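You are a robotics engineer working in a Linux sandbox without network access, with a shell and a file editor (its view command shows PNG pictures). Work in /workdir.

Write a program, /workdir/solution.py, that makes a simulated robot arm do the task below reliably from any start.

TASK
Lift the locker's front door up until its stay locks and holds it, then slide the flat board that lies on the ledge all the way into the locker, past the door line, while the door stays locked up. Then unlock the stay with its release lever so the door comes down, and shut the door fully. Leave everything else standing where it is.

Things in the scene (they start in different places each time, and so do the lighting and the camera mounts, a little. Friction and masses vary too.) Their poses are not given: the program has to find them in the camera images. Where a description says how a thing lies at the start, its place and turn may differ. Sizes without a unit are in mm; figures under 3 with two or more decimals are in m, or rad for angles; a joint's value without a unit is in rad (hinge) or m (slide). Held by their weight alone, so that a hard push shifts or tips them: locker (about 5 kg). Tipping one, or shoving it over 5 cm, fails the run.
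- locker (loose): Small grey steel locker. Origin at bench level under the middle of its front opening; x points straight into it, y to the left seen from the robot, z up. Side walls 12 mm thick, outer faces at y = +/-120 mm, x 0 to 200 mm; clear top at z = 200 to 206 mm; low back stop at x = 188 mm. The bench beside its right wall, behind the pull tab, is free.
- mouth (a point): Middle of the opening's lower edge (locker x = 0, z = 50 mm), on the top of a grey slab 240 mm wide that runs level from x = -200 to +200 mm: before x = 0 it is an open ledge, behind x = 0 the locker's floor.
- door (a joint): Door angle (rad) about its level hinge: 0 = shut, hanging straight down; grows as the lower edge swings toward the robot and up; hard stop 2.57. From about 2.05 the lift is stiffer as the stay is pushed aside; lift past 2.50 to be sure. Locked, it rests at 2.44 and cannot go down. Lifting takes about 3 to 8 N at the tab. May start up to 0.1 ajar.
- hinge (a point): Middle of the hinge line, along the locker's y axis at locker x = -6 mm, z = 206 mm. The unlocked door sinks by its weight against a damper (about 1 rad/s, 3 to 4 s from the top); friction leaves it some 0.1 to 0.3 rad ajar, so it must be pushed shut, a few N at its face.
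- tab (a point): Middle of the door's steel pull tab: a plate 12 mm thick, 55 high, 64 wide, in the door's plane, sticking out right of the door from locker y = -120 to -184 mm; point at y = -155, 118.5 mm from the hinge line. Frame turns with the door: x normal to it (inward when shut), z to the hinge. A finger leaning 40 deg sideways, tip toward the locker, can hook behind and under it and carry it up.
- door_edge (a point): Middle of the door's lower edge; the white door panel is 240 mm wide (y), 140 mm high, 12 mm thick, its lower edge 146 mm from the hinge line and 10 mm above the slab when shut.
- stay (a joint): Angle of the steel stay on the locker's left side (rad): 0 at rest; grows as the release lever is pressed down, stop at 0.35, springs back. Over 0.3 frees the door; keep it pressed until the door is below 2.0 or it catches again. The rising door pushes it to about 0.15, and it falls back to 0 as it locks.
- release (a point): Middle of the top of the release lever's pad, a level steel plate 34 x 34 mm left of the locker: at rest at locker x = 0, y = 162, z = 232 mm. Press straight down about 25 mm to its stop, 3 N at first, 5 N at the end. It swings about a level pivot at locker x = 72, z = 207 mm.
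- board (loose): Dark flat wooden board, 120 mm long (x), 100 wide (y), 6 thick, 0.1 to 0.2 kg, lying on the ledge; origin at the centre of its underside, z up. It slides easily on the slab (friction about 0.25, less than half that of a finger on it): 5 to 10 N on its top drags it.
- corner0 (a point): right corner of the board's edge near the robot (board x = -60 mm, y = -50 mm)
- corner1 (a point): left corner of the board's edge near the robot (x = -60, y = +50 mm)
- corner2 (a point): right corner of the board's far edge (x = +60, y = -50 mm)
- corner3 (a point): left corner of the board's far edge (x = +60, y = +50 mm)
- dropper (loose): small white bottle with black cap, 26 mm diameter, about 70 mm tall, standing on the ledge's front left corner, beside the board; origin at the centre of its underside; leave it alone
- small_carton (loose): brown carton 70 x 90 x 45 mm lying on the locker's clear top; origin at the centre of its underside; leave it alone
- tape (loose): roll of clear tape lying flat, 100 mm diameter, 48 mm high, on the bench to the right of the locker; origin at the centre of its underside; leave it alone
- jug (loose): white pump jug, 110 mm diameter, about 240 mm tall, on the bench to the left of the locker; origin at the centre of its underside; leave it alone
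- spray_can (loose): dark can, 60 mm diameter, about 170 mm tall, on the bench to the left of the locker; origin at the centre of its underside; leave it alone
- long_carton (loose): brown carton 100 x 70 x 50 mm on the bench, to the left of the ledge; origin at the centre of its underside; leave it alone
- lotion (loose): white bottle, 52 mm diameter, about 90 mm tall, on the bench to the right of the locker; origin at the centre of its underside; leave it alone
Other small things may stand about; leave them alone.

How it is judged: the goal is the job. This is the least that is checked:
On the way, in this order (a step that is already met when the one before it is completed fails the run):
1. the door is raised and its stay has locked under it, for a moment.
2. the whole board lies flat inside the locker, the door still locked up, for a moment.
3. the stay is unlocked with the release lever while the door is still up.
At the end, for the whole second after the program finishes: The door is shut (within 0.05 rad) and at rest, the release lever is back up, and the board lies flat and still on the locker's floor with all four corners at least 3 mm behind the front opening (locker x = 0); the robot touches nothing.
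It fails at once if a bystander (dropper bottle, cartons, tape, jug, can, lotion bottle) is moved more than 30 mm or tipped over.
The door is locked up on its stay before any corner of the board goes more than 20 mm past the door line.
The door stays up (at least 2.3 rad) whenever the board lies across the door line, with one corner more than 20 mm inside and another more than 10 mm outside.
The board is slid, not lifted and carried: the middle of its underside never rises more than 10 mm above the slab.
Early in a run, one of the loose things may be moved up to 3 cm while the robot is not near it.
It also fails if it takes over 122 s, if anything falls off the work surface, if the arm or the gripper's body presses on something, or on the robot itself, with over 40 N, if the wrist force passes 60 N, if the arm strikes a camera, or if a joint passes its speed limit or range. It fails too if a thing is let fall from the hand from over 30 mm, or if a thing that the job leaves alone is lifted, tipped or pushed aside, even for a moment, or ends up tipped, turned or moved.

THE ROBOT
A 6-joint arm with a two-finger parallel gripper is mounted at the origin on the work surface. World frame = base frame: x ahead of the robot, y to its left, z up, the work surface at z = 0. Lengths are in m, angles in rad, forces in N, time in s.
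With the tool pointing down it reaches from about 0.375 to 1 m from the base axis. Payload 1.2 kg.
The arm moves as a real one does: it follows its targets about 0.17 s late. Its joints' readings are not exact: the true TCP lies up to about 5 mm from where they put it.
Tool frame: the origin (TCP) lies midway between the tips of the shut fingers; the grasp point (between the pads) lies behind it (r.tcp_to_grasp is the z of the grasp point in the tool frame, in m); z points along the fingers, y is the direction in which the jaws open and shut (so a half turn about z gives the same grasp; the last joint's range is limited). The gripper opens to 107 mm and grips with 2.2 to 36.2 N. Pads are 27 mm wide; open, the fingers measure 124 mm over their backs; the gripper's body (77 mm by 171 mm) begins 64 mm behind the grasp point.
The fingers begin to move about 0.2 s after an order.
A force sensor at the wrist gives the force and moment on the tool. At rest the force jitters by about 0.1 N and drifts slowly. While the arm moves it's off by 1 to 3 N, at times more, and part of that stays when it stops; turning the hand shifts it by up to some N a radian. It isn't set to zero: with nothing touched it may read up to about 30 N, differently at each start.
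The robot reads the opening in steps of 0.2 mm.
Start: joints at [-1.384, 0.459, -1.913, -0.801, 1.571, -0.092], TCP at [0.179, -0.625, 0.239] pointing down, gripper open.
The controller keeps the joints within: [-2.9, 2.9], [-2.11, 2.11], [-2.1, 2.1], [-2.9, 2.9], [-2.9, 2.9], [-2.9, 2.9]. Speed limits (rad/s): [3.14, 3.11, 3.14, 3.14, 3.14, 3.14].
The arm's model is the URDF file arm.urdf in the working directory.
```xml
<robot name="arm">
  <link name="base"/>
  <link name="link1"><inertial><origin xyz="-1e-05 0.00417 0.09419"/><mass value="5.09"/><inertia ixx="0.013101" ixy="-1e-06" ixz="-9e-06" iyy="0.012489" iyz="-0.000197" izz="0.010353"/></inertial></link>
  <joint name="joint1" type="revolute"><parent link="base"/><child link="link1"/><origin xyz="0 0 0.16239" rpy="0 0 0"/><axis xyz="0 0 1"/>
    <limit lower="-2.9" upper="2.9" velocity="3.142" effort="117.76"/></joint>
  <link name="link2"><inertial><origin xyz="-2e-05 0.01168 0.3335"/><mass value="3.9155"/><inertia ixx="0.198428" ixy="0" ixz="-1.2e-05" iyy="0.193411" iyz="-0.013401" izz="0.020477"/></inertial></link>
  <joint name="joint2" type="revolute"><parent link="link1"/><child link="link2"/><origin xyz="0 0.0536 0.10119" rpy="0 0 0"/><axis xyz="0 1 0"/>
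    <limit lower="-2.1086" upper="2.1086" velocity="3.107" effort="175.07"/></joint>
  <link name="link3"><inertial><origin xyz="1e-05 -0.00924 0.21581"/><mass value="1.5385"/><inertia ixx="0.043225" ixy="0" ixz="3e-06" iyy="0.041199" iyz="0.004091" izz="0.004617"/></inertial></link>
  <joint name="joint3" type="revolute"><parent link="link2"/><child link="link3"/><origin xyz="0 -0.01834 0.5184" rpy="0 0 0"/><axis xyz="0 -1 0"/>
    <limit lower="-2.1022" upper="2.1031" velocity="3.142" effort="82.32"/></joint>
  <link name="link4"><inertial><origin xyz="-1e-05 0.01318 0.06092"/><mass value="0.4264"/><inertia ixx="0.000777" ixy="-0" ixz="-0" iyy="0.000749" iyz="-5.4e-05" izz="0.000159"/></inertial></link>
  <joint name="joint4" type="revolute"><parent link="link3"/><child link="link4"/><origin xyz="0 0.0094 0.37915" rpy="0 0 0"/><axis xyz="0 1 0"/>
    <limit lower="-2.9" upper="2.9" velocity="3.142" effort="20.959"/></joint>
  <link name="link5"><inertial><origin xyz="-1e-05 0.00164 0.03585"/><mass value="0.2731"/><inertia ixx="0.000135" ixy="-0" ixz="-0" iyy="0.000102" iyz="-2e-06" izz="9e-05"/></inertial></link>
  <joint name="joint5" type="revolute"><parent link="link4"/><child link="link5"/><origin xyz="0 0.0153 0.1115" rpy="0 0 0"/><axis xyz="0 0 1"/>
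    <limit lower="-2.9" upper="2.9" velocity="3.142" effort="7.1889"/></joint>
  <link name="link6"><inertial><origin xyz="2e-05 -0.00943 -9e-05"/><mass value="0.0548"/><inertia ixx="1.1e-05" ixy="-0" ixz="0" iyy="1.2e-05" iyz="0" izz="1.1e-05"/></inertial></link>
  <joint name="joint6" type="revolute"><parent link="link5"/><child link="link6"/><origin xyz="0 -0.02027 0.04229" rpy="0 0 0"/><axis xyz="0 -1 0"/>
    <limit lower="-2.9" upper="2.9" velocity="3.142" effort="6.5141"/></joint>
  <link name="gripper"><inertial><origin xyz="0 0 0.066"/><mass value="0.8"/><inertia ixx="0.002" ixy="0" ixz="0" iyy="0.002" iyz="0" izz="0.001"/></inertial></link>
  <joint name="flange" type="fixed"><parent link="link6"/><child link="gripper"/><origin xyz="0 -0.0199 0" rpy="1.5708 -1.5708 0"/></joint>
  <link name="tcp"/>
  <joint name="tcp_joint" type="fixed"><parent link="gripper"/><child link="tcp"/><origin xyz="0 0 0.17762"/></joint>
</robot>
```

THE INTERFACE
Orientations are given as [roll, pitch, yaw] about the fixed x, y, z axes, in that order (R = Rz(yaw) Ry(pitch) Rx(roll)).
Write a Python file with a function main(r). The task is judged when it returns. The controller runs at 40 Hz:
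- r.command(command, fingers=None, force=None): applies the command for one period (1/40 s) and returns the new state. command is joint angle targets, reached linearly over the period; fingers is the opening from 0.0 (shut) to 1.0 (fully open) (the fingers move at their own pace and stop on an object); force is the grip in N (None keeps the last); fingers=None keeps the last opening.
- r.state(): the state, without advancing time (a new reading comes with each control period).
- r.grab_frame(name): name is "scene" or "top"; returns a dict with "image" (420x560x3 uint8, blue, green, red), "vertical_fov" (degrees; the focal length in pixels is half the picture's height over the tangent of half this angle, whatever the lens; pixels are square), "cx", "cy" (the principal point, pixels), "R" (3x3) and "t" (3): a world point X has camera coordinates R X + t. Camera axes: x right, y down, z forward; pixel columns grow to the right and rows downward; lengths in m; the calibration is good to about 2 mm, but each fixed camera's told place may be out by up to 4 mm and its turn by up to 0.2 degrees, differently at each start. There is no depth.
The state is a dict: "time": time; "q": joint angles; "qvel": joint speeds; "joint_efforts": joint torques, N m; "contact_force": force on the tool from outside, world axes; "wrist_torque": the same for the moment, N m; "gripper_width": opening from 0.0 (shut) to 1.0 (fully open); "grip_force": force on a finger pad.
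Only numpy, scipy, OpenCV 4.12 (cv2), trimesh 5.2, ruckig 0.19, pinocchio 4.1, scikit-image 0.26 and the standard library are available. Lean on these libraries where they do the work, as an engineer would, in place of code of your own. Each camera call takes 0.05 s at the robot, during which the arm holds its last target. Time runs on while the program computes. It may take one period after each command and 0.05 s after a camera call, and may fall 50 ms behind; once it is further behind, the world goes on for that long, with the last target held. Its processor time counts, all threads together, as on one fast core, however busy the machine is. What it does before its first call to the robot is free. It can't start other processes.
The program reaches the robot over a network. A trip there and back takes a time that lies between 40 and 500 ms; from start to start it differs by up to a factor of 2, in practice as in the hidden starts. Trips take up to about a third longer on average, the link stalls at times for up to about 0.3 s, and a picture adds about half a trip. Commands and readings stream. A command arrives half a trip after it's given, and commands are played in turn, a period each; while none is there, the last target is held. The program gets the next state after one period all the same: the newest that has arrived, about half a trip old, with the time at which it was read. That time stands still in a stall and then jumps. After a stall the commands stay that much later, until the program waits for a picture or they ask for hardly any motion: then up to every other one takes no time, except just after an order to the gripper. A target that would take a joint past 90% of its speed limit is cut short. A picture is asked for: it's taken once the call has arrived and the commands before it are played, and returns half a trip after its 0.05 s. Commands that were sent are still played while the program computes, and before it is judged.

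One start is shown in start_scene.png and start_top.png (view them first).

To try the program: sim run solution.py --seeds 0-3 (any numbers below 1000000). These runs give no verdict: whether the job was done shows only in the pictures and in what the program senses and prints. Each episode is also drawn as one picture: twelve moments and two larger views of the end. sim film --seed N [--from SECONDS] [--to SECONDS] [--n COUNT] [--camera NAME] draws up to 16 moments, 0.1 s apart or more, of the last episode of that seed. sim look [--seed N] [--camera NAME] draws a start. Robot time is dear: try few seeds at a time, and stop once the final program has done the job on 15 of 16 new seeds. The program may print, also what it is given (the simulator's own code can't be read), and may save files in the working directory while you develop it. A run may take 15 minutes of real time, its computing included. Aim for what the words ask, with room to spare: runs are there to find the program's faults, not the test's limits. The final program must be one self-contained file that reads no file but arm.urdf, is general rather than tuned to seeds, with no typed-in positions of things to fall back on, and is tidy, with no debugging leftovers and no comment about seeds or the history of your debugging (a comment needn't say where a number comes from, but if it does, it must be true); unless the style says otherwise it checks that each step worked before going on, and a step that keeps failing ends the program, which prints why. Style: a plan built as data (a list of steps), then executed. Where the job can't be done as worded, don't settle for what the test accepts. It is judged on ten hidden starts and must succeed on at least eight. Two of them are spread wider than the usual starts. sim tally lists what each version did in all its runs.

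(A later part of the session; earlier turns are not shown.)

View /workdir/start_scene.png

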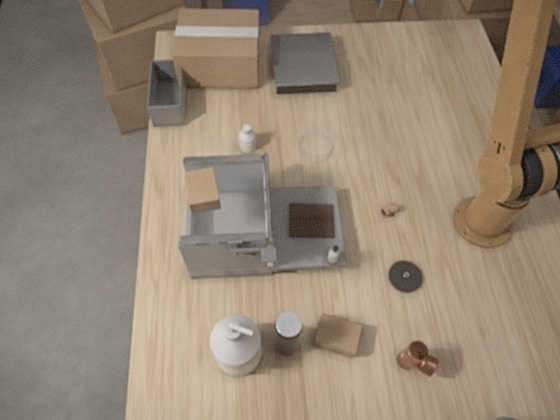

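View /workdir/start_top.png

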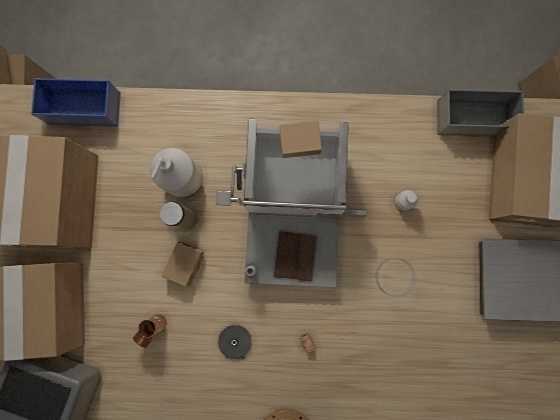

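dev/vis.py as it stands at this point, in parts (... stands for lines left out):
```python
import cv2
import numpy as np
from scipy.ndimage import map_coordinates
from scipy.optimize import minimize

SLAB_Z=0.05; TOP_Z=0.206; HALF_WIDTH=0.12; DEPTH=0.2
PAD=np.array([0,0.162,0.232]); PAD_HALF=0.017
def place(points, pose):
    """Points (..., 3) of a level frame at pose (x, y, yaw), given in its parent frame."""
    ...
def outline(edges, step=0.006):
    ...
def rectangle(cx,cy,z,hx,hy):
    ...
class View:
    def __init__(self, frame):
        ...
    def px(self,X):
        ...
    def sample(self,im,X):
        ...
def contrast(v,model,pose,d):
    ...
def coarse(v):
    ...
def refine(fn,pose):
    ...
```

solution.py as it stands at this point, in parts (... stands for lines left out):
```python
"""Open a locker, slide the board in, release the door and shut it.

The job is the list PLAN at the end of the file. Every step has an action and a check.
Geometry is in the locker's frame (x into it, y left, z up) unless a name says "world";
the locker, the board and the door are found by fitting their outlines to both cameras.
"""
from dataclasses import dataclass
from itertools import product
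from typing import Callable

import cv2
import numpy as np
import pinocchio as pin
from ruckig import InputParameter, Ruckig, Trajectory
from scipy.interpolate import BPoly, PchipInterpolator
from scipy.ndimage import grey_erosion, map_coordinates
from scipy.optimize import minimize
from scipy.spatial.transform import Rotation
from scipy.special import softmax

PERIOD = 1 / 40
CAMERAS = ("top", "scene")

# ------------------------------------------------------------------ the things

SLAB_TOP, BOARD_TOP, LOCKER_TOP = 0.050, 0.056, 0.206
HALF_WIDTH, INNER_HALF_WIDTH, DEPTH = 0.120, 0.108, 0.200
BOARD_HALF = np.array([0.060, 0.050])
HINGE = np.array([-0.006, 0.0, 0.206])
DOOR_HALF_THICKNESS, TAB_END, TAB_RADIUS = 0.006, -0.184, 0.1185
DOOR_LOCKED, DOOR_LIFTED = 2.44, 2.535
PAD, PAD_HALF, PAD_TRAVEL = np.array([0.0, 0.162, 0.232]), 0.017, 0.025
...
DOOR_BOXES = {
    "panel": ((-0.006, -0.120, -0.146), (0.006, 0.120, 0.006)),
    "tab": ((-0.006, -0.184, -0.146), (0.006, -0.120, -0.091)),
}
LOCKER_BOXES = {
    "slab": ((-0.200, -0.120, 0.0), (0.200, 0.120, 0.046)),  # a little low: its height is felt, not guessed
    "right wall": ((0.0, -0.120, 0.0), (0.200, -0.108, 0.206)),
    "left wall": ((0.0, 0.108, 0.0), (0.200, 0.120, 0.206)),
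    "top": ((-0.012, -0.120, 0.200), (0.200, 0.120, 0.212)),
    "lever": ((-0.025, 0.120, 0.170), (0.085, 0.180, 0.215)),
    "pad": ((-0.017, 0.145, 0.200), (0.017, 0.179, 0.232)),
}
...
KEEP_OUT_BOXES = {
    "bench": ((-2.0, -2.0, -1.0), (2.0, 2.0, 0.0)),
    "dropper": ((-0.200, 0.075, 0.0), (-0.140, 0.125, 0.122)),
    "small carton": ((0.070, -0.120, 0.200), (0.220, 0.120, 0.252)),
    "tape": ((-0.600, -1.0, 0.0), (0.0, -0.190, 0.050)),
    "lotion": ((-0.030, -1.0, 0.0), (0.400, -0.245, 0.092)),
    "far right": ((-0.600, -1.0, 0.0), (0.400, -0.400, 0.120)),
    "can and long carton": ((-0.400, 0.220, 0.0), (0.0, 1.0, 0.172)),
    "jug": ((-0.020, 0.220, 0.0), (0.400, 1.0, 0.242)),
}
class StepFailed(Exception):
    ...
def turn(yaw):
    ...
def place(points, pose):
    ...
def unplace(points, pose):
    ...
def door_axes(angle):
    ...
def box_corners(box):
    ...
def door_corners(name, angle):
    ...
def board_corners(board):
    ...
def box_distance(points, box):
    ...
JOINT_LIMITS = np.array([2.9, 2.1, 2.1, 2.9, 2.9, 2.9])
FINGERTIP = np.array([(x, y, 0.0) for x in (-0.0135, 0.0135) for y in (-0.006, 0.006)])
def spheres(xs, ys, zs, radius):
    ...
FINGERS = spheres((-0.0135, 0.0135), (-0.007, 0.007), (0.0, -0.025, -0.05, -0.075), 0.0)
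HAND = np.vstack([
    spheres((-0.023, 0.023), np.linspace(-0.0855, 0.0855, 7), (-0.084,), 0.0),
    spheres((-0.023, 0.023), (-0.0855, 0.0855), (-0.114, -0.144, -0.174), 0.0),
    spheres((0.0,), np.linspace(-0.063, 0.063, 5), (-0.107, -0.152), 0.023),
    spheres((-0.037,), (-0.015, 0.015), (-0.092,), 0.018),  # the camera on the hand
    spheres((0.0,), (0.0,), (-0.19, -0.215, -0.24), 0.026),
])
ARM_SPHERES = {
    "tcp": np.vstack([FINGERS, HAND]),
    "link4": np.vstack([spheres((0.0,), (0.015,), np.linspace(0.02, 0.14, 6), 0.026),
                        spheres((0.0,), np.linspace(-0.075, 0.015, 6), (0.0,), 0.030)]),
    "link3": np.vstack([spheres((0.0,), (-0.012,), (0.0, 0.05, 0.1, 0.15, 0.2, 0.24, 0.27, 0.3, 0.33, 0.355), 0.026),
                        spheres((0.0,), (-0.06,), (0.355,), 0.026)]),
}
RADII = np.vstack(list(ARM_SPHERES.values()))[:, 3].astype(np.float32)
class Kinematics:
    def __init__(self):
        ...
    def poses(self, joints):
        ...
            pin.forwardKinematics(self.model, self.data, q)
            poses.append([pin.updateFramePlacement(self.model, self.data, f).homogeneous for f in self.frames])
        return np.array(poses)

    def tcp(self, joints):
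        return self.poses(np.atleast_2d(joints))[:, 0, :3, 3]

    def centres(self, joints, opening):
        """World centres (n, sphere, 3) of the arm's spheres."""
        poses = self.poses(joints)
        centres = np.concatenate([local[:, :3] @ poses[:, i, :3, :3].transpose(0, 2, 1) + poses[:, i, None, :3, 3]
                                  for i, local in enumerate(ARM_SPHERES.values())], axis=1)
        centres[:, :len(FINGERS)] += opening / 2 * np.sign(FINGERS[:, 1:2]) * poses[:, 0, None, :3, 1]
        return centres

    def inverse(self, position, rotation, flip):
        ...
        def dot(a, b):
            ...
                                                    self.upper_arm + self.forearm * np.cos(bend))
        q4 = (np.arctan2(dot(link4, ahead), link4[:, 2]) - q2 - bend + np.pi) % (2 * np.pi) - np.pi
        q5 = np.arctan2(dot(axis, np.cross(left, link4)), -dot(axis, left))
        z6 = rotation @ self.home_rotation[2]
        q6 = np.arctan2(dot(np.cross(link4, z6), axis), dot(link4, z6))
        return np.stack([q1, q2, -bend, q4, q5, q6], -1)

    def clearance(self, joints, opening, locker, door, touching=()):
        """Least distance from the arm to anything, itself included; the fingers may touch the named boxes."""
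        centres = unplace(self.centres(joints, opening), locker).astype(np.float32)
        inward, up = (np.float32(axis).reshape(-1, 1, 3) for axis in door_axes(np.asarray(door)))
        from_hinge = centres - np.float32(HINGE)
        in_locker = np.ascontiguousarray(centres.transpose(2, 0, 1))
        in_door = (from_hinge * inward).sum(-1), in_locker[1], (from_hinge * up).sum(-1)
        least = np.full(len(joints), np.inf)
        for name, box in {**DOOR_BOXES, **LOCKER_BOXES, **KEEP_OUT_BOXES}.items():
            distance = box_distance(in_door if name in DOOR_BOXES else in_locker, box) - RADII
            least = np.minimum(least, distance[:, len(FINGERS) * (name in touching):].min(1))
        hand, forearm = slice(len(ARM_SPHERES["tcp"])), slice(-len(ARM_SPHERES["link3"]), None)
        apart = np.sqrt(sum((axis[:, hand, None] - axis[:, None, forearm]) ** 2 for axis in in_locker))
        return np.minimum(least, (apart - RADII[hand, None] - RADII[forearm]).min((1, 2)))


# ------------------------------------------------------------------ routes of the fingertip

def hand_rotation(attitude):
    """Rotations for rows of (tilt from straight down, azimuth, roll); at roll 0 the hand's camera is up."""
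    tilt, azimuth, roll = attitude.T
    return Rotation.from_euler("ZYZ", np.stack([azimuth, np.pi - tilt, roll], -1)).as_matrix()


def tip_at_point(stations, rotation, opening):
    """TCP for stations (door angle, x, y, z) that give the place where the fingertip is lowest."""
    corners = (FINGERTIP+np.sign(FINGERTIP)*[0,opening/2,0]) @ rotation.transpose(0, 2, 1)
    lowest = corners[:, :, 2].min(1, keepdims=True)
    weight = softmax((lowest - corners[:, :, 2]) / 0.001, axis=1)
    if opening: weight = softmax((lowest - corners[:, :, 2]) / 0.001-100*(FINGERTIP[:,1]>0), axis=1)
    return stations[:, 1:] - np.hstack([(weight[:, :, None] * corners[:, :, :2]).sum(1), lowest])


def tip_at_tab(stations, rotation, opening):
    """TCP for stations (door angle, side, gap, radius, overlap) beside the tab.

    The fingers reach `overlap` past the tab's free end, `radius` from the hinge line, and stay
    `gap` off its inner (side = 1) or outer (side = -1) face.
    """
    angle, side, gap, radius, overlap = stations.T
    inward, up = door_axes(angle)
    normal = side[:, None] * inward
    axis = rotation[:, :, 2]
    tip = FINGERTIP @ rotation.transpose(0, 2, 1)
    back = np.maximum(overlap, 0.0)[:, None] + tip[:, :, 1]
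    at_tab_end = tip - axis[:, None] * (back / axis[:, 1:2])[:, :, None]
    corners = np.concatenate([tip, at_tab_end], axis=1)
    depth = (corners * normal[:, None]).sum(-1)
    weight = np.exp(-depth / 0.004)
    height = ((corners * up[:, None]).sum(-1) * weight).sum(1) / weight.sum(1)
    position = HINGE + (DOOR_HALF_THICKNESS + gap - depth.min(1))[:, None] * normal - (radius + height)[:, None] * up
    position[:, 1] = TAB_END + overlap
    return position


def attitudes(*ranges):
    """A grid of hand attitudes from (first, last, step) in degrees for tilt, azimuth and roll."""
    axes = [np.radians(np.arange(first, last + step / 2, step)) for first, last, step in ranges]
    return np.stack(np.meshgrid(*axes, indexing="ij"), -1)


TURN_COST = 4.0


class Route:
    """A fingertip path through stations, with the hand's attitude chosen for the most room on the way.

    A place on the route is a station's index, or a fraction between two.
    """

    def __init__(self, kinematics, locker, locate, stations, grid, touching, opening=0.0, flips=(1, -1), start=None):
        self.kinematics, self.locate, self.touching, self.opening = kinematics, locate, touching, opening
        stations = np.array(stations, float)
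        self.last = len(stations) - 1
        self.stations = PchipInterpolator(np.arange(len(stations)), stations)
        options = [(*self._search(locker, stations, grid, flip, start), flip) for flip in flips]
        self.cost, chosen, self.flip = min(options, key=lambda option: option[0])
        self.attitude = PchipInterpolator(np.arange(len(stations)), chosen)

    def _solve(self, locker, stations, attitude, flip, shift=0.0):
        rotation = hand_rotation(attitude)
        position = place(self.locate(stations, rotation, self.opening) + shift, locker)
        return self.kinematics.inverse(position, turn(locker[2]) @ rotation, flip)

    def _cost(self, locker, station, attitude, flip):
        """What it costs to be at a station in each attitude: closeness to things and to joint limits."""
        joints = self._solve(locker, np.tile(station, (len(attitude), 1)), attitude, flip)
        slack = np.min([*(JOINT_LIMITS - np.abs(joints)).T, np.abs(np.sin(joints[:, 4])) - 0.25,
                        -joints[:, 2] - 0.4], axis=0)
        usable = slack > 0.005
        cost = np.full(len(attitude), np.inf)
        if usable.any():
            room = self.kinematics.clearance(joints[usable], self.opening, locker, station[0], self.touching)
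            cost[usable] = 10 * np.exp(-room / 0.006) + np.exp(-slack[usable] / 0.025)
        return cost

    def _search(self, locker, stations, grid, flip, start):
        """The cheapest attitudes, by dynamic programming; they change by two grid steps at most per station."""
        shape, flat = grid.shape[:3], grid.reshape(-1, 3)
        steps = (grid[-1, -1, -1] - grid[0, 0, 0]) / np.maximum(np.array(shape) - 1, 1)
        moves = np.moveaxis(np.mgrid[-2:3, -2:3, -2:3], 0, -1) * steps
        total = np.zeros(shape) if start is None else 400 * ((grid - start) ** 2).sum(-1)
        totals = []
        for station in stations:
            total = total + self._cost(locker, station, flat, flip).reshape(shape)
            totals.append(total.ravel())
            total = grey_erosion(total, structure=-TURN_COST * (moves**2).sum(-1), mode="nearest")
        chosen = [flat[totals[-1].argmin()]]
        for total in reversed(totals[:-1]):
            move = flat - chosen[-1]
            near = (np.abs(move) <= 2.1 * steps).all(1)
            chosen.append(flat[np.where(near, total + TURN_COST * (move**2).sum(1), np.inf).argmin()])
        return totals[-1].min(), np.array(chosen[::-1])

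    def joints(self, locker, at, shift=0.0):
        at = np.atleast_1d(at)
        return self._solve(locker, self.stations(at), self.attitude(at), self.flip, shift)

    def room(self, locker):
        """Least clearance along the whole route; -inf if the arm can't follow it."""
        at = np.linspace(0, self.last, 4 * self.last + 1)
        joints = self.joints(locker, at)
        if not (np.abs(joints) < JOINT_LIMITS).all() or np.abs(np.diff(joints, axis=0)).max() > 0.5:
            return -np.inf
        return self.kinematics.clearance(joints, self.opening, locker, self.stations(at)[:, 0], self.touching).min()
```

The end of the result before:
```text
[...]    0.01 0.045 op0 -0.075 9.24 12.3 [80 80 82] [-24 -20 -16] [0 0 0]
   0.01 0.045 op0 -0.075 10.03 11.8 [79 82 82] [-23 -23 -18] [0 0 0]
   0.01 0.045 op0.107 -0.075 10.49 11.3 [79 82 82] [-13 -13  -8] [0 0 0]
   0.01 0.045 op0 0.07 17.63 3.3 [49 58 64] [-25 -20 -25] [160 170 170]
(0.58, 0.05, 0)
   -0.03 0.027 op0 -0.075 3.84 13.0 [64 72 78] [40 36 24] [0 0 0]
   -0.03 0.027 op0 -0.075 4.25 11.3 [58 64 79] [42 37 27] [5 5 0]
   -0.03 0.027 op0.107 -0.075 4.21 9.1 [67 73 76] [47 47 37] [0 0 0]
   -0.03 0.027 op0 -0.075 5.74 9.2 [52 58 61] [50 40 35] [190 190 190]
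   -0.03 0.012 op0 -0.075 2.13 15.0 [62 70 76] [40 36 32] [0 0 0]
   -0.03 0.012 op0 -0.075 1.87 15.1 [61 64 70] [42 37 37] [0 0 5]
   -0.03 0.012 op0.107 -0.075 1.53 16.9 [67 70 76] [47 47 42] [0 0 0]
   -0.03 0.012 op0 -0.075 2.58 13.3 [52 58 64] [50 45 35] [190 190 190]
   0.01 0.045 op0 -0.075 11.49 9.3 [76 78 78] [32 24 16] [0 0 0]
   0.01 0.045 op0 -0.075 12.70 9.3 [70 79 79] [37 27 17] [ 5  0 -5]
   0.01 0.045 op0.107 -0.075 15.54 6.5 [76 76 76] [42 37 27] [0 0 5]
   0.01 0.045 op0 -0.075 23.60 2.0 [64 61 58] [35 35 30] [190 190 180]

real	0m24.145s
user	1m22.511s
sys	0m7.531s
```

```bash
cd /workdir; python3 - <<'E'
s=open('solution.py').read()
s=s[:s.index("# ------------------------------------------------------------------ routes")]
s=s.replace('''    def centres(self, joints, opening):''','''    def centres(self, joints):''').replace('''        centres = np.concatenate([local[:, :3] @ poses[:, i, :3, :3].transpose(0, 2, 1) + poses[:, i, None, :3, 3]
                                  for i, local in enumerate(ARM_SPHERES.values())], axis=1)
        centres[:, :len(FINGERS)] += opening / 2 * np.sign(FINGERS[:, 1:2]) * poses[:, 0, None, :3, 1]
        return centres
''','''        return np.concatenate([local[:, :3] @ poses[:, i, :3, :3].transpose(0, 2, 1) + poses[:, i, None, :3, 3]
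                               for i, local in enumerate(ARM_SPHERES.values())], axis=1)
''').replace("joints, opening, locker","joints, locker").replace("self.centres(joints, opening)","self.centres(joints)")
s=s.replace("from scipy.special import softmax\n","").replace("import grey_erosion, map_coordinates","import map_coordinates").replace("from dataclasses","from collections import deque\nfrom dataclasses")
s+='''# ------------------------------------------------------------------ routes of the fingertip

def hand_rotation(attitude):
    """Rotations for rows of (tilt from straight down, azimuth), with the jaws level and the hand's camera up."""
    tilt, azimuth = attitude.T
    return Rotation.from_euler("ZY", np.stack([azimuth, np.pi - tilt], -1)).as_matrix()


def tip_at_point(stations, rotation):
    """TCP for stations (door angle, x, y, z) that give the place of the fingertip's lowest edge."""
    return stations[:, 1:] - FINGERTIP[:, 0].max() * rotation[:, :, 0]


def tip_at_tab(stations, rotation):
    """TCP for stations (door angle, side, gap, radius, overlap) beside the tab.

    The fingers reach `overlap` past the tab's free end, `radius` from the hinge line, and stay
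    `gap` off its inner (side = 1) or outer (side = -1) face.
    """
    angle, side, gap, radius, overlap = stations.T
    inward, up = door_axes(angle)
    normal = side[:, None] * inward
    axis = rotation[:, :, 2]
    tip = FINGERTIP @ rotation.transpose(0, 2, 1)
    past_end = np.maximum(overlap, 0.0)[:, None] + tip[:, :, 1]
    at_end = tip - axis[:, None] * (past_end / axis[:, 1:2])[:, :, None]
    corners = np.concatenate([tip, at_end], axis=1)
    depth = (corners * normal[:, None]).sum(-1)
    contact_height = np.average((corners * up[:, None]).sum(-1), axis=1, weights=np.exp(-depth / 0.004))
    position = (HINGE + (DOOR_HALF_THICKNESS + gap - depth.min(1))[:, None] * normal
                - (radius + contact_height)[:, None] * up)
    position[:, 1] = TAB_END + overlap
    return position


def attitudes(tilts, azimuths):
    """A grid of hand attitudes from two (first, last, step) ranges in degrees."""
    return np.radians(list(product(*(np.arange(a, b + step / 2, step) for a, b, step in (tilts, azimuths)))))


@dataclass
class Manoeuvre:
    """How the hand may be held for one kind of work."""
    locate: Callable           # turns stations into TCP positions
    grid: np.ndarray           # the attitudes to choose from
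    touching: tuple            # the boxes that the fingers work on
    flips: tuple = (1, -1)     # the wrist postures to choose from
    turn_cost: tuple = (2, 2)  # of changing tilt and azimuth between stations, per rad squared


HOOK = Manoeuvre(tip_at_tab, attitudes((40, 70, 2.5), (45, 120, 5)), ("tab",))
DRAG = Manoeuvre(tip_at_point, attitudes((44, 78, 2), (-12, 92, 4)), ("slab",), (-1,), (4, 30))
PRESS = Manoeuvre(tip_at_point, attitudes((15, 40, 5), (-130, -40, 10)), ("pad", "lever"), turn_cost=(50, 50))
SHUT = Manoeuvre(tip_at_tab, attitudes((40, 60, 5), (45, 120, 5)), ("tab",), turn_cost=(50, 50))
MAX_TURN = 0.19  # between stations


class Route:
    """A fingertip path through stations, with the hand's attitude chosen for the most room on the way.

    A place on the route is a station's index, or a fraction between two. `twist` is the change of
    azimuth that is wanted at each station, `start` the attitude at the first if that is fixed.
    """

    def __init__(self, kinematics, locker, manoeuvre, stations, twist=0.0, start=None):
        self.kinematics, self.manoeuvre = kinematics, manoeuvre
        stations = np.array(stations, float)
        index = np.arange(len(stations))
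        grids = manoeuvre.grid + (np.broadcast_to(twist, index.shape)[:, None] * [0, 1])[:, None]
        options = [(*self._search(locker, stations, grids, flip, start), flip) for flip in manoeuvre.flips]
        self.cost, chosen, self.flip = min(options, key=lambda option: option[0])
        self.last = index[-1]
        self.stations, self.attitude = PchipInterpolator(index, stations), PchipInterpolator(index, chosen)

    def _solve(self, locker, stations, attitude, flip, lift=0.0):
        rotation = hand_rotation(attitude)
        position = place(self.manoeuvre.locate(stations, rotation), locker)
        position[:, 2] += lift
        return self.kinematics.inverse(position, turn(locker[2]) @ rotation, flip)

    def _cost(self, locker, station, grid, flip):
        """What it costs to be at a station in each attitude: closeness to things, limits and singularities."""
        joints = self._solve(locker, np.tile(station, (len(grid), 1)), grid, flip)
        slack = np.min([*(JOINT_LIMITS - np.abs(joints)).T, np.abs(np.sin(joints[:, 4])) - 0.25,
                        -joints[:, 2] - 0.4], axis=0)
        usable = slack > 0.01
        cost = np.full(len(grid), np.inf)
        if usable.any():
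            room = self.kinematics.clearance(joints[usable], locker, station[0], self.manoeuvre.touching)
            cost[usable] = 10 * np.exp(-room / 0.006) + np.exp(-slack[usable] / 0.025)
        return cost

    def _search(self, locker, stations, grids, flip, start):
        """The cheapest attitudes and their cost, by dynamic programming."""
        move = grids[0][:, None] - grids[0][None]
        move_cost = np.where(np.abs(move).max(-1) < MAX_TURN, move**2 @ self.manoeuvre.turn_cost, np.inf)
        total = self._cost(locker, stations[0], grids[0], flip)
        if start is not None:
            total = 1e4 * ((grids[0] - start) ** 2).sum(1)
            total -= total.min()
        came_from = []
        for station, grid in zip(stations[1:], grids[1:]):
            arrivals = total[:, None] + move_cost
            came_from.append(arrivals.argmin(0))
            total = arrivals.min(0) + self._cost(locker, station, grid, flip)
        picks = [total.argmin()]
        for previous in reversed(came_from):
            picks.append(previous[picks[-1]])
        chosen = grids[np.arange(len(grids)), picks[::-1]]
        if start is not None:
            chosen[0] = start
        return total.min(), chosen

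    def joints(self, locker, at, lift=0.0):
        at, lift = np.broadcast_arrays(np.atleast_1d(at), lift)
        return self._solve(locker, self.stations(at), self.attitude(at), self.flip, lift)

    def room(self, locker):
        """Least clearance along the whole route; -inf if the arm can't follow it."""
        at = np.linspace(0, self.last, 3 * self.last + 1)
        joints = self.joints(locker, at)
        if not (np.isfinite(self.cost) and (np.abs(joints) < JOINT_LIMITS).all()):
            return -np.inf
        return self.kinematics.clearance(joints, locker, self.stations(at)[:, 0], self.manoeuvre.touching).min()


def free_path(kinematics, start, goal, locker, door):
    """The shortest of a few joint-space arcs that stays clear of everything, as a function of 0..1."""
    at = np.linspace(0, 1, 50)
    ends = np.minimum(kinematics.clearance(np.array([start, goal]), locker, door) - 0.004, 0.04)
    needed = np.minimum(0.04, np.minimum(ends[0] + 0.1 * at, ends[1] + 0.1 * at[::-1]))
    for rise, swing in sorted(product((0.0, 0.2, 0.4, 0.7, 1.0), (0.0, 0.2, 0.5)), key=sum):
        away = np.array([-swing, -rise, 0, 0, 0, 0])
        path = BPoly(np.array([start, start + away, start + away, goal + away, goal + away, goal])[:, None], [0, 1])
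        joints = path(at)
        if (kinematics.clearance(joints, locker, door) >= needed).all() and kinematics.tcp(joints)[:, 2].max() < 0.9:
            return path
    raise StepFailed("no clear way to the next place")


# ------------------------------------------------------------------ moving the arm

JOINT_SPEED = np.array([1.0, 1.0, 1.0, 1.8, 1.8, 1.8])
BUMP_FORCE = 25.0


class Arm:
    def __init__(self, robot, kinematics):
        self.robot, self.kinematics = robot, kinematics
        self.state = robot.state()
        self.target = np.array(self.state["q"])
        self.forces = deque([self.state["contact_force"]], maxlen=3)

    @property
    def force(self):
        return np.mean(self.forces, axis=0)

    def command(self, joints):
        if not (np.abs(joints) <= JOINT_LIMITS).all():
            raise StepFailed("the place is out of the arm's reach")
        self.target = joints
        self.state = self.robot.command(joints, fingers=0.0, force=30.0)
        self.forces.append(self.state["contact_force"])

    def hold(self, seconds):
        for _ in range(round(seconds / PERIOD)):
            self.command(self.target)

    def settle(self):
        """Wait until the readings have caught up with the last target."""
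        for _ in range(round(1.2 / PERIOD)):
            self.command(self.target)
            if np.abs(self.state["q"] - self.target).max() < 0.004 and np.abs(self.state["qvel"]).max() < 0.01:
                break
        self.hold(0.075)

    def schedule(self, path, start, end, speed):
        """Places on a path, one per period, for a smooth move with the TCP no faster than `speed`."""
        at = np.linspace(start, end, 100)
        joints = path(at)
        if not (np.abs(joints) <= JOINT_LIMITS).all():
            raise StepFailed("the place is out of the arm's reach")
        seconds = np.maximum((np.abs(np.diff(joints, axis=0)) / JOINT_SPEED).max(1),
                             np.linalg.norm(np.diff(self.kinematics.tcp(joints), axis=0), axis=1) / speed)
        seconds = np.concatenate([[0.0], np.cumsum(seconds + 1e-6)])
        request, profile = InputParameter(1), Trajectory(1)
        request.current_position, request.target_position = [0.0], [seconds[-1]]
        request.max_velocity, request.max_acceleration, request.max_jerk = [1.0], [3.0], [20.0]
        Ruckig(1).calculate(request, profile)
        ticks = np.linspace(0, profile.duration, int(profile.duration / PERIOD) + 2)[1:]
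        return np.interp([profile.at_time(tick)[0][0] for tick in ticks], seconds, at)

    def follow(self, path, start, end, speed, until=None):
        """Move along a path. If `until()` turns true, go back to where the arm then was and return that place."""
        places = self.schedule(path, start, end, speed)
        joints = path(places)
        offset, unloaded = self.target - path(np.array([start]))[0], self.force
        joints = joints + np.linspace(1, 0, len(joints))[:, None] * offset
        if until:
            joints = np.vstack([joints, np.tile(joints[-1], (round(0.6 / PERIOD), 1))])
        for k, q in enumerate(joints):
            self.command(q)
            bumped = np.linalg.norm(self.force - unloaded) > BUMP_FORCE
            if bumped or (until and until()):
                reached = np.linalg.norm(joints[:k + 1] - self.state["q"], axis=1).argmin()
                for back in np.linspace(k, reached, 4 if until else 16):
                    self.command(joints[round(back)])
                if bumped:
                    raise StepFailed("the arm ran into something")
                return places[min(reached, len(places) - 1)]
        return None

    def feels(self, direction, newtons):
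        """A test for `follow`: has the force along a world direction grown by this much from now?"""
        before = self.force
        return lambda: (self.force - before) @ direction > newtons


# ------------------------------------------------------------------ seeing

def outline(edges, spacing):
    """Points and outward normals along edges given as (from, to, normal)."""
    points, normals = [], []
    for a, b, normal in edges:
        count = max(2, int(np.linalg.norm(np.subtract(a, b)) / spacing))
        points.append(np.linspace(a, b, count + 2)[1:-1])
        normals.append(np.tile(normal, (count, 1)))
    return np.vstack(points), np.vstack(normals)


def rectangle(centre, half_x, half_y):
    x, y, z = centre
    return [edge for s in (-1, 1) for edge in (
        ((x + s * half_x, y - half_y, z), (x + s * half_x, y + half_y, z), (s, 0, 0)),
        ((x - half_x, y + s * half_y, z), (x + half_x, y + s * half_y, z), (0, s, 0)))]


LOCKER_OUTLINE = outline(
    [((-DEPTH, -HALF_WIDTH, SLAB_TOP), (-DEPTH, HALF_WIDTH, SLAB_TOP), (-1, 0, 0))]
    + [edge for s in (-1, 1) for edge in (
        ((-DEPTH, s * HALF_WIDTH, SLAB_TOP), (-0.03, s * HALF_WIDTH, SLAB_TOP), (0, s, 0)),
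        ((0.01, s * HALF_WIDTH, LOCKER_TOP), (DEPTH, s * HALF_WIDTH, LOCKER_TOP), (0, s, 0)),
        ((DEPTH, s * HALF_WIDTH, LOCKER_TOP), (DEPTH, s * INNER_HALF_WIDTH, LOCKER_TOP), (1, 0, 0)))]
    + rectangle(PAD, PAD_HALF, PAD_HALF), 0.006)
BOARD_OUTLINE = outline(rectangle((0, 0, BOARD_TOP), *BOARD_HALF), 0.004)


class View:
    """One picture. Its warmth (red over blue) tells grey steel from wood, in light or shadow."""

    def __init__(self, frame):
        image = frame["image"]
        self.R, self.t = np.array(frame["R"]), np.array(frame["t"])
        self.focal = image.shape[0] / 2 / np.tan(np.radians(frame["vertical_fov"]) / 2)
        self.centre = np.array([frame["cx"], frame["cy"]])
        log = np.log(cv2.GaussianBlur(image.astype(np.float32), (0, 0), 0.7) + 4)
        self.warmth, self.brightness = log[..., 2] - log[..., 0], log.mean(2)
        self.visible = np.ones(image.shape[:2], np.uint8)

    def register(self, seen, true):
        """Correct the camera's pose so that a thing seen at one level pose appears at the other."""
        self.t = self.t + self.R @ place(unplace(np.zeros(3), true), seen)
        self.R = self.R @ turn(seen[2] - true[2])

    def pixels(self, world):
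        camera = world @ self.R.T + self.t
        return self.focal * camera[..., :2] / camera[..., 2:] + self.centre

    def silhouette(self, world):
        return cv2.convexHull(self.pixels(world).astype(np.float32))[:, 0]

    def hide_box(self, corners):
        hull = np.round(self.silhouette(corners)).astype(np.int32)
        cv2.fillConvexPoly(self.visible, hull, 0)
        cv2.polylines(self.visible, [hull], True, 0, 3)

    def hide_arm(self, kinematics, joints):
        centres = kinematics.centres(joints[None])[0]
        hand = len(ARM_SPHERES["tcp"])
        self.hide_box(centres[:len(FINGERS)])
        self.hide_box(centres[len(FINGERS):hand][RADII[len(FINGERS):hand] == 0])
        scale = self.focal / (centres @ self.R.T + self.t)[:, 2]
        for pixel, radius in zip(np.round(self.pixels(centres)), scale * (RADII + 0.008)):
            cv2.circle(self.visible, (int(pixel[0]), int(pixel[1])), int(radius), 0, -1)

    @staticmethod
    def read(image, pixels, order=1):
        return map_coordinates(image, [pixels[..., 1], pixels[..., 0]], order=order, mode="nearest")

    def edge_contrast(self, points, offsets):
        """How much warmer it is on the side that `offsets` point to, where the edge isn't hidden."""
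        step = self.read(self.warmth, self.pixels(points + offsets)) - self.read(self.warmth, self.pixels(points - offsets))
        return np.clip(step, -0.05, 0.2) * self.read(self.visible, self.pixels(points), 0)


def outline_match(views, shape, sign, pose, width, shifts=np.zeros(3)):
    """Mean edge contrast of an outline at a world pose, for each of the world `shifts`."""
    points, normals = shape
    points, offsets = place(points, pose) + shifts[..., None, :], sign * width * normals @ turn(pose[2]).T
    return np.mean([view.edge_contrast(points, offsets).mean(-1) for view in views], axis=0)


def search_outline(views, shape, sign, around, spans, spacing):
    """The best of a grid of world poses within `spans` (x, y, yaw) of a pose, then refined."""
    size = np.linalg.norm(shape[0][:, :2], axis=1).mean()
    steps = np.array([spacing, spacing, spacing / size])
    xs, ys, yaws = (step * np.arange(-np.ceil(span / step), np.ceil(span / step) + 1) for span, step in zip(spans, steps))
    shifts = np.array(list(product(xs, ys, [0.0])))
    sparse = shape[0][::3], shape[1][::3]
    scores = np.array([outline_match(views, sparse, sign, around + [0, 0, yaw], spacing, shifts) for yaw in yaws])
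    best_yaw, best_shift = np.unravel_index(scores.argmax(), scores.shape)
    pose = around + shifts[best_shift] + [0, 0, yaws[best_yaw]]
    for width in (0.006, 0.003):
        simplex = pose + np.vstack([np.zeros(3), np.diag(steps * width / spacing)])
        fit = minimize(lambda p: -outline_match(views, shape, sign, p, width), pose, method="Nelder-Mead",
                       options={"initial_simplex": simplex, "xatol": 3e-4, "fatol": 1e-3})
        pose = fit.x
    return pose, -fit.fun


def door_match(view, locker, angle):
    """Edge strength along the silhouettes of the door's panel and tab at this angle."""
    total = 0.0
    for name in DOOR_BOXES:
        hull = view.silhouette(place(door_corners(name, angle), locker))
        sides = np.roll(hull, -1, axis=0) - hull
        lengths = np.linalg.norm(sides, axis=1)
        normals = np.repeat(sides[:, ::-1] * [1, -1] / lengths[:, None], 24, axis=0)
        points = (hull[:, None] + np.linspace(0.04, 0.96, 24)[:, None] * sides[:, None]).reshape(-1, 2)
        warmth, brightness = (view.read(image, points + normals) - view.read(image, points - normals)
                              for image in (view.warmth, view.brightness))
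        strength = np.minimum(np.hypot(2 * warmth, brightness), 0.3) * view.read(view.visible, points, 0)
        total += strength @ np.repeat(lengths / 24, 24)
    return total


class Scene:
    """What the cameras have found: the locker's world pose, the board's pose in it, and the door's angle."""

    MIN_MATCH = 0.015

    def __init__(self, robot, arm):
        self.robot, self.arm = robot, arm
        self.locker = self.board = None
        self.door = 0.0
        self.registration, self.views = {}, []

    def look(self):
        self.views = [View(self.robot.grab_frame(name)) for name in CAMERAS]
        for name, view in zip(CAMERAS, self.views):
            view.hide_arm(self.arm.kinematics, self.arm.target)
            if name in self.registration:
                view.register(*self.registration[name])

    def survey(self):
        """Search the bench within reach for the locker, and make the two cameras agree on it."""
        self.registration = {}
        self.look()
        rough, _ = search_outline(self.views[:1], LOCKER_OUTLINE, 1, np.array([0.7, 0.0, 0.0]), (0.3, 0.4, 0.7), 0.016)
        fits = [search_outline([view], LOCKER_OUTLINE, 1, rough, (0.012, 0.012, 0.0), 0.006) for view in self.views]
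        (top, top_match), (side, side_match) = fits
        if min(top_match, side_match) < 2 * self.MIN_MATCH or np.abs(top - side)[:2].max() > 0.025:
            raise StepFailed("the cameras don't agree on where the locker is")
        self.locker = top + [0.45, 0.45, 0.2] * (side - top)
        for name, view, (seen, _) in zip(CAMERAS, self.views, fits):
            self.registration[name] = seen, self.locker
            view.register(seen, self.locker)
        self.find_door(0.0, 0.3)
        self.find_board(np.array([-DEPTH / 2, 0.0, 0.0]), (0.06, 0.08, 0.7))

    def find_locker(self, span):
        locker, match = search_outline(self.views, LOCKER_OUTLINE, 1, self.locker, (span, span, 3 * span), 0.008)
        if match < self.MIN_MATCH:
            raise StepFailed("lost sight of the locker")
        self.locker = locker

    def find_door(self, low, high):
        def best(angles):
            return angles[np.argmax([sum(door_match(view, self.locker, a) for view in self.views) for a in angles])]

        self.door = best(best(np.arange(low, high + 0.01, 0.02)) + np.arange(-0.02, 0.021, 0.004))

    def find_board(self, guess, spans):
        hiding = [door_corners(name, self.door) for name in DOOR_BOXES]
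        hiding += [box_corners(LOCKER_BOXES[name]) for name in ("left wall", "pad")]
        for view, corners in product(self.views, hiding):
            view.hide_box(place(corners, self.locker))
        around = np.append(place([*guess[:2], 0.0], self.locker)[:2], guess[2] + self.locker[2])
        world, match = search_outline(self.views, BOARD_OUTLINE, -1, around, spans, 0.008)
        if match < self.MIN_MATCH:
            raise StepFailed("lost sight of the board")
        self.board = np.append(unplace(np.append(world[:2], 0.0), self.locker)[:2], world[2] - self.locker[2])


# ------------------------------------------------------------------ the job

FAST, BRISK, CAREFUL, CREEP = 0.6, 0.1, 0.045, 0.004  # TCP speeds
UP = np.array([0.0, 0.0, 1.0])
OVERLAP = 0.030        # of the fingers with the tab
HOVER = 0.010          # of the fingertip over the board
DRAG_FORCE = 8.0
BOARD_LANE = -0.038    # the board goes in right of the middle, where the wrist has the most room
STAGING_POINT = np.array([-0.190, -0.130, 0.110])


def line(a, b, spacing):
    """Points from just after a to b."""
    return np.linspace(a, b, max(1, int(np.ceil(np.linalg.norm(np.subtract(b, a)) / spacing))) + 1)[1:]


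class Job:
    def __init__(self, robot, kinematics):
        self.kinematics = kinematics
        self.arm = Arm(robot, kinematics)
        self.scene = Scene(robot, self.arm)
        self.under_door = None  # the fingertip's place and the hand's attitude while it works on the board
        self.height_error = 0.0

    def route(self, manoeuvre, stations, **options):
        return self.best([Route(self.kinematics, self.scene.locker, manoeuvre, stations, **options)])

    def best(self, routes):
        route = min(routes, key=lambda option: option.cost)
        if route.room(self.scene.locker) < -0.003:
            raise StepFailed("the arm has no room for this")
        return route

    def go_to(self, route, lift=0.0):
        goal = route.joints(self.scene.locker, 0, lift)[0]
        self.arm.follow(free_path(self.kinematics, self.arm.target, goal, self.scene.locker, self.scene.door), 0, 1, FAST)

    def follow(self, route, start, end, speed, lift=0.0, until=None):
        return self.arm.follow(lambda at: route.joints(self.scene.locker, at, lift), start, end, speed, until)

    def raise_by(self, route, at, start, end, speed, until=None):
        return self.arm.follow(lambda lift: route.joints(self.scene.locker, at, lift), start, end, speed, until)

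    def world(self, direction):
        return turn(self.scene.locker[2]) @ direction

    # -- the door goes up

    def survey(self):
        self.scene.survey()

    def lift_door(self):
        scene, arm = self.scene, self.arm
        angles = np.linspace(0.0, 2.7, 19)
        stations = [(0.0, 1, 0.018, radius, OVERLAP) for radius in (-0.02, 0.04, 0.098)]
        first = len(stations)
        stations += [(a, 1, 0.0, np.interp(a, (0.0, 0.9), (0.098, TAB_RADIUS)), OVERLAP) for a in angles]

        def at(angle):
            return first + np.interp(angle, angles, np.arange(len(angles)))

        route = self.route(HOOK, stations)
        self.go_to(route)
        planned_for = scene.locker
        scene.look()
        scene.find_locker(0.035)
        if np.abs(scene.locker - planned_for)[:2].max() > 0.005:
            route = self.route(HOOK, stations)
            self.go_to(route)
        self.follow(route, 0, first - 1, BRISK)
        self.follow(route, first - 1, at(2.3), 0.055)
        arm.settle()
        scene.look()
        scene.find_door(2.1, 2.5)
        lag = np.clip(2.3 - scene.door, -0.1, 0.15)
        print('lag',lag) #DBG
        stop = self.follow(route, at(2.3), at(DOOR_LIFTED + lag), 0.012,
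                           until=arm.feels(self.world(-door_axes(np.array(2.5))[0] * -1), 9.0))
        top = at(DOOR_LIFTED + lag) if stop is None else stop
        print('stop',stop) #DBG
        scene.look() #DBG
        self.follow(route, top, at(2.25 + lag), 0.03)
        clear = route.stations(at(2.25 + lag))
        way_out = self.route(replace(HOOK, flips=(route.flip,)), [(DOOR_LOCKED, 1, 0.022, clear[3], o) for o in (OVERLAP, -0.01, -0.05)],
                             start=route.attitude(at(2.25 + lag)))
        self.follow(way_out, 0, way_out.last, BRISK)

    def check_door_locked(self):
        self.scene.look()
        self.scene.find_locker(0.008)
        self.scene.find_door(0.0, 2.6)
        if abs(self.scene.door - DOOR_LOCKED) > 0.08:
            self.arm.hold(3.0)
            self.scene.door = 0.2
            raise StepFailed("the door isn't resting on its stay")

    # -- the board goes in

    def find_board(self):
        self.scene.find_board(self.scene.board, (0.035, 0.035, 0.25))

    def plan_drag(self, grip, goal):
        """A route that presses on the board at `grip` (board frame) and drags it to the pose `goal`."""
        board = self.scene.board
        press, end = (place([*grip, BOARD_TOP], pose) for pose in (board, goal))
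        here, attitude = self.under_door or (STAGING_POINT, None)
        approach = [here, *line(here, press + 0.03 * UP * (attitude is None), 0.02 if attitude is None else 0.01)]
        if attitude is None:
            approach.append(press)
        stroke = line(press, end, 0.009)
        share = np.linspace(0, 1, len(stroke) + 1)[1:]
        stroke[:, 1] = press[1] + (end[1] - press[1]) * (1 - (1 - share) ** 2)
        twist = np.concatenate([np.zeros(len(approach)), share * (goal[2] - board[2])])
        stations = [(DOOR_LOCKED, *point) for point in (*approach, *stroke)]
        route = Route(self.kinematics, self.scene.locker, DRAG, stations, twist, attitude)
        route.press = len(approach) - 1
        return route

    def drag(self, route, goal):
        arm, scene = self.arm, self.scene
        hover = self.height_error + HOVER
        if self.under_door is None:
            self.go_to(route, hover)
        self.follow(route, 0, route.press, BRISK, hover)
        arm.settle()
        unloaded = arm.force
        lift = self.raise_by(route, route.press, hover, hover - 2.2 * HOVER, CREEP, arm.feels(UP, 2.5))
        print('touch',lift) #DBG
        if lift is None:
            raise StepFailed("the fingers didn't feel the board")
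        self.height_error = lift
        places = arm.schedule(lambda at: route.joints(scene.locker, at), route.press, route.last, 0.03)
        for at in np.concatenate([np.full(round(1.5 / PERIOD), route.press), places, np.full(12, route.last)]):
            lift += np.clip(0.00015 * ((arm.force - unloaded)[2] - DRAG_FORCE), -0.002, 0.004) * PERIOD
            arm.command(route.joints(scene.locker, at, lift)[0])
            if np.linalg.norm(arm.force - unloaded) > BUMP_FORCE:
                break
        print('lift',lift) #DBG
        self.raise_by(route, at, lift, self.height_error + HOVER, CAREFUL)
        self.under_door = route.stations(at)[1:], route.attitude(at)
        scene.look()
        scene.find_board(goal, (0.03, 0.03, 0.4))

    def bring_board(self):
        goal = np.array([0.015, BOARD_LANE, 0.0])
        self.drag(self.best([self.plan_drag((-0.035, 0.0), goal)]), goal)

    def seat_board(self):
        goal = np.array([0.075, BOARD_LANE, 0.0])
        self.drag(self.best([self.plan_drag((-0.045, -0.02), goal)]), goal)

    def check_board_inside(self):
        depth = board_corners(self.scene.board)[:, 0].min()
        if depth < 0.007:
            raise StepFailed(f"the board's rearmost corner is at x = {1000 * depth:.0f} mm")

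    def back_out(self):
        here, attitude = self.under_door
        low = np.array([-0.08, min(here[1], -0.06), here[2]])
        points = [here, *line(here, low, 0.01), *line(low, STAGING_POINT, 0.02)]
        route = self.route(replace(DRAG, turn_cost=(4, 4)), [(DOOR_LOCKED, *point) for point in points], start=attitude)
        self.follow(route, 0, route.last, BRISK, self.height_error + HOVER)
        self.under_door = None

    # -- the door comes down

    def release_door(self):
        arm, scene = self.arm, self.scene
        heights = np.array([0.06, 0.012, -PAD_TRAVEL + 0.008, -PAD_TRAVEL - 0.012])
        route = self.route(PRESS, [(DOOR_LOCKED, -0.002, PAD[1] + 0.003, PAD[2] + h) for h in heights])
        self.go_to(route)
        self.follow(route, 0, 1, BRISK)
        arm.settle()
        at_stop = arm.feels(UP, 8.5)
        self.follow(route, 1, 2, 0.025)
        stop = self.follow(route, 2, 3, CREEP, until=at_stop)
        print('pad stop',stop) #DBG
        arm.hold(1.0)
        scene.look() #DBG
        self.follow(route, 3 if stop is None else stop, 0, BRISK)

    def check_door_down(self):
        self.arm.hold(1.0)
        self.scene.look()
        self.scene.find_locker(0.008)
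        self.scene.find_door(0.0, 2.6)
        if self.scene.door > 1.9:
            raise StepFailed("the door is still up")

    def shut_door(self):
        arm, scene = self.arm, self.scene
        ajar = 0.45
        stations = [(ajar, -1, 0.0, TAB_RADIUS - 0.012, overlap) for overlap in (-0.04, OVERLAP)]
        stations += [(a, -1, 0.0, TAB_RADIUS - 0.012, OVERLAP) for a in (0.3, 0.1, -0.1)]
        route = self.route(SHUT, stations)
        self.go_to(route)
        self.follow(route, 0, 1, BRISK)
        arm.settle()
        at_stop = arm.feels(self.world([-1.0, 0.0, 0.0]), 6.0)
        self.follow(route, 1, 3, 0.03)
        stop = self.follow(route, 3, 4, CREEP, until=at_stop)
        print('door stop',stop) #DBG
        self.follow(route, 4 if stop is None else stop, 0, BRISK)

    def check_door_shut(self):
        self.scene.look()
        self.scene.find_locker(0.008)
        self.scene.find_door(-0.06, 0.5)
        if self.scene.door > 0.035:
            raise StepFailed(f"the door is {self.scene.door:.2f} rad ajar")


@dataclass
class Step:
    name: str
    action: Callable
    check: Callable = None
    tries: int = 2


PLAN = [
    Step("find the locker, the door and the board", Job.survey),
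    Step("lift the door onto its stay", Job.lift_door, Job.check_door_locked),
    Step("find the board again", Job.find_board),
    Step("draw the board into the opening", Job.bring_board),
    Step("slide the board all the way in", Job.seat_board, Job.check_board_inside, tries=3),
    Step("take the hand out from under the door", Job.back_out),
    Step("press the release lever", Job.release_door, Job.check_door_down),
    Step("push the door shut", Job.shut_door, Job.check_door_shut),
]
KINEMATICS = Kinematics()


def main(r):
    job = Job(r, KINEMATICS)
    for step in PLAN:
        for attempt in range(1, step.tries + 1):
            try:
                step.action(job)
                if step.check:
                    step.check(job)
                break
            except StepFailed as failure:
                print(f"{step.name}: try {attempt} of {step.tries} failed: {failure}")
        else:
            print(f"Stopped: could not {step.name}.")
            return
        print(f"{r.state()['time']:5.1f} s  done: {step.name}", job.scene.locker.round(4), job.scene.board.round(4), round(job.scene.door,3))
'''
s=s.replace("import dataclass","import dataclass, replace")
open('solution.py','w').write(s)
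E
cat > dev/dry.py <<'E'
"""Kinematic dry run of the plan with a fake robot and scene: checks planning, clearance and time."""
import sys,os; sys.path.insert(0,'/workdir'); os.chdir('/workdir')
import solution as S, numpy as np, time, io, contextlib
K=S.KINEMATICS
class Rob:
    def __init__(s): s.q=np.array([-1.384,0.459,-1.913,-0.801,1.571,-0.092]); s.t=0; s.Q=[s.q]; s.job=None
    def state(s):
        F=np.zeros(3)
        if s.job and s.job.scene.locker is not None:
            P=K.poses(s.q[None])[0,0]; tip=S.unplace(P[:3,3]+.0135*P[:3,0],s.job.scene.locker)
            if abs(tip[1])<.11 and tip[2]<.056: F[2]=(.056-tip[2])*8000
            if tip[1]>.14 and tip[2]<.207: F[2]=(.207-tip[2])*8000
            if -.17<tip[1]<-.13 and s.job.scene.door<1 and s.released and tip[0]>-.012: F[0]=-10
        return dict(time=s.t,q=s.q,qvel=np.zeros(6),contact_force=F)
    released=False
    def command(s,q,**k): s.q=q; s.t+=.025; s.Q.append(q); return s.state()
def run(a):
    L,B=map(np.array,a); r=Rob(); info=[]
    class Sc(S.Scene):
        def look(s): r.t+=.85
        def survey(s): s.locker=L; s.board=B; r.t+=2; r.job=job[0]
        def find_locker(s,span): pass
        def find_door(s,lo,hi):
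            r.released|= s.board[0]>.05 and job[0].under_door is None and r.Qmax()
            s.door=(2.3 if lo>2 else (0.0 if lo<0 else .2) if r.released else 2.44)
        def find_board(s,g,sp): s.board=g
    r.Qmax=lambda: (S.unplace(K.tcp(r.q)[0],L)[1]>.13)
    job=[]; oj=S.Job; osc=S.Scene; ob=S.Job.best
    def init(*a):
        j=oj(*a); job.append(j); return j
    def best(self,routes):
        rt=min(routes,key=lambda o:o.cost); A=np.degrees(rt.attitude([getattr(rt,'press',0),rt.last])).round().astype(int)
        info.append(f"{rt.room(L)*1000:.0f}/{rt.flip}"+(f"{A.ravel()}{(rt.stations(rt.last)[1:3]*1000).round()}" if hasattr(rt,'press') else '')); return ob(self,routes)
    oj.best=best; S.Job=init; S.Scene=Sc; o=io.StringIO(); t=time.process_time()
    with contextlib.redirect_stdout(o): S.main(r)
    S.Job=oj; S.Scene=osc; oj.best=ob
    Q=np.array(r.Q); v=np.abs(np.diff(Q,axis=0)).max()*40; acc=np.abs(np.diff(Q,2,axis=0)).max()*1600
    bad=[l for l in o.getvalue().splitlines() if 'fail' in l][:1]
    if len(sys.argv)>2: print(o.getvalue())
    return f"{L.round(3)} {B.round(2)} T={r.t:.0f} cpu={time.process_time()-t:.1f} v={v:.1f} a={acc:.0f} zmax={K.tcp(Q[::5])[:,2].max():.2f} {' '.join(info)} {bad}"
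if __name__=='__main__':
    g=np.random.default_rng(0); n=int(sys.argv[1])
    A=[((.639,.063,-.187),(-.097,.023,.31)),((.603,.039,-.184),(-.092,.013,0)),((.59,.15,-.2),(-.11,0,-.2)),((.59,.07,-.2),(-.11,0,.2))]+[((g.uniform(.58,.66),g.uniform(-.19,.19),g.uniform(-.27,.27)),(g.uniform(-.13,-.09),g.uniform(-.06,.03),g.uniform(-.35,.35))) for _ in range(n)]
    from multiprocessing import Pool
    for l in Pool(4).map(run,A[:n]): print(l)
E
OMP_NUM_THREADS=1 python3 dev/dry.py 1 v; OMP_NUM_THREADS=1 python3 dev/dry.py 28
```

```text
  2.0 s  done: find the locker, the door and the board [ 0.639  0.063 -0.187] [-0.097  0.023  0.31 ] 0.0
lag 0.0
stop None
 21.8 s  done: lift the door onto its stay [ 0.639  0.063 -0.187] [-0.097  0.023  0.31 ] 2.44
 21.8 s  done: find the board again [ 0.639  0.063 -0.187] [-0.097  0.023  0.31 ] 2.44
touch -0.000501389613875906
lift -0.0009998508976203514
 38.7 s  done: draw the board into the opening [ 0.639  0.063 -0.187] [ 0.015 -0.038  0.   ] 2.44
touch -0.000504168841627638
lift -0.0009977817197354866
 48.4 s  done: slide the board all the way in [ 0.639  0.063 -0.187] [ 0.075 -0.038  0.   ] 2.44
 51.6 s  done: take the hand out from under the door [ 0.639  0.063 -0.187] [ 0.075 -0.038  0.   ] 2.44
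pad stop 2.4115267440733796
 65.1 s  done: press the release lever [ 0.639  0.063 -0.187] [ 0.075 -0.038  0.   ] 0.2
push the door shut: try 1 of 2 failed: no clear way to the next place
push the door shut: try 2 of 2 failed: no clear way to the next place
Stopped: could not push the door shut.

[ 0.639  0.063 -0.187] [-0.1   0.02  0.31] T=65 cpu=1.2 v=1.9 a=45 zmax=0.53 24/1 20/1 16/-1[72 76 78 58][-20. -38.] 16/-1[72 52 78 20][ 30. -58.] 15/-1 22/1 27/-1 27/-1 ['push the door shut: try 1 of 2 failed: no clear way to the next place']
multiprocessing.pool.RemoteTraceback: 
"""
Traceback (most recent call last):
  File "/workdir/dev/dry.py", line 37, in run
    Q=np.array(r.Q); v=np.abs(np.diff(Q,axis=0)).max()*40; acc=np.abs(np.diff(Q,2,axis=0)).max()*1600
                       ~~~~~~~~~~~~~~~~~~~~~~~~~~~~~^^
ValueError: zero-size array to reduction operation maximum which has no identity
"""

The above exception was the direct cause of the following exception:

Traceback (most recent call last):
  File "/workdir/dev/dry.py", line 45, in <module>
    for l in Pool(4).map(run,A[:n]): print(l)
             ~~~~~~~~~~~^^^^^^^^^^^
ValueError: zero-size array to reduction operation maximum which has no identity
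```

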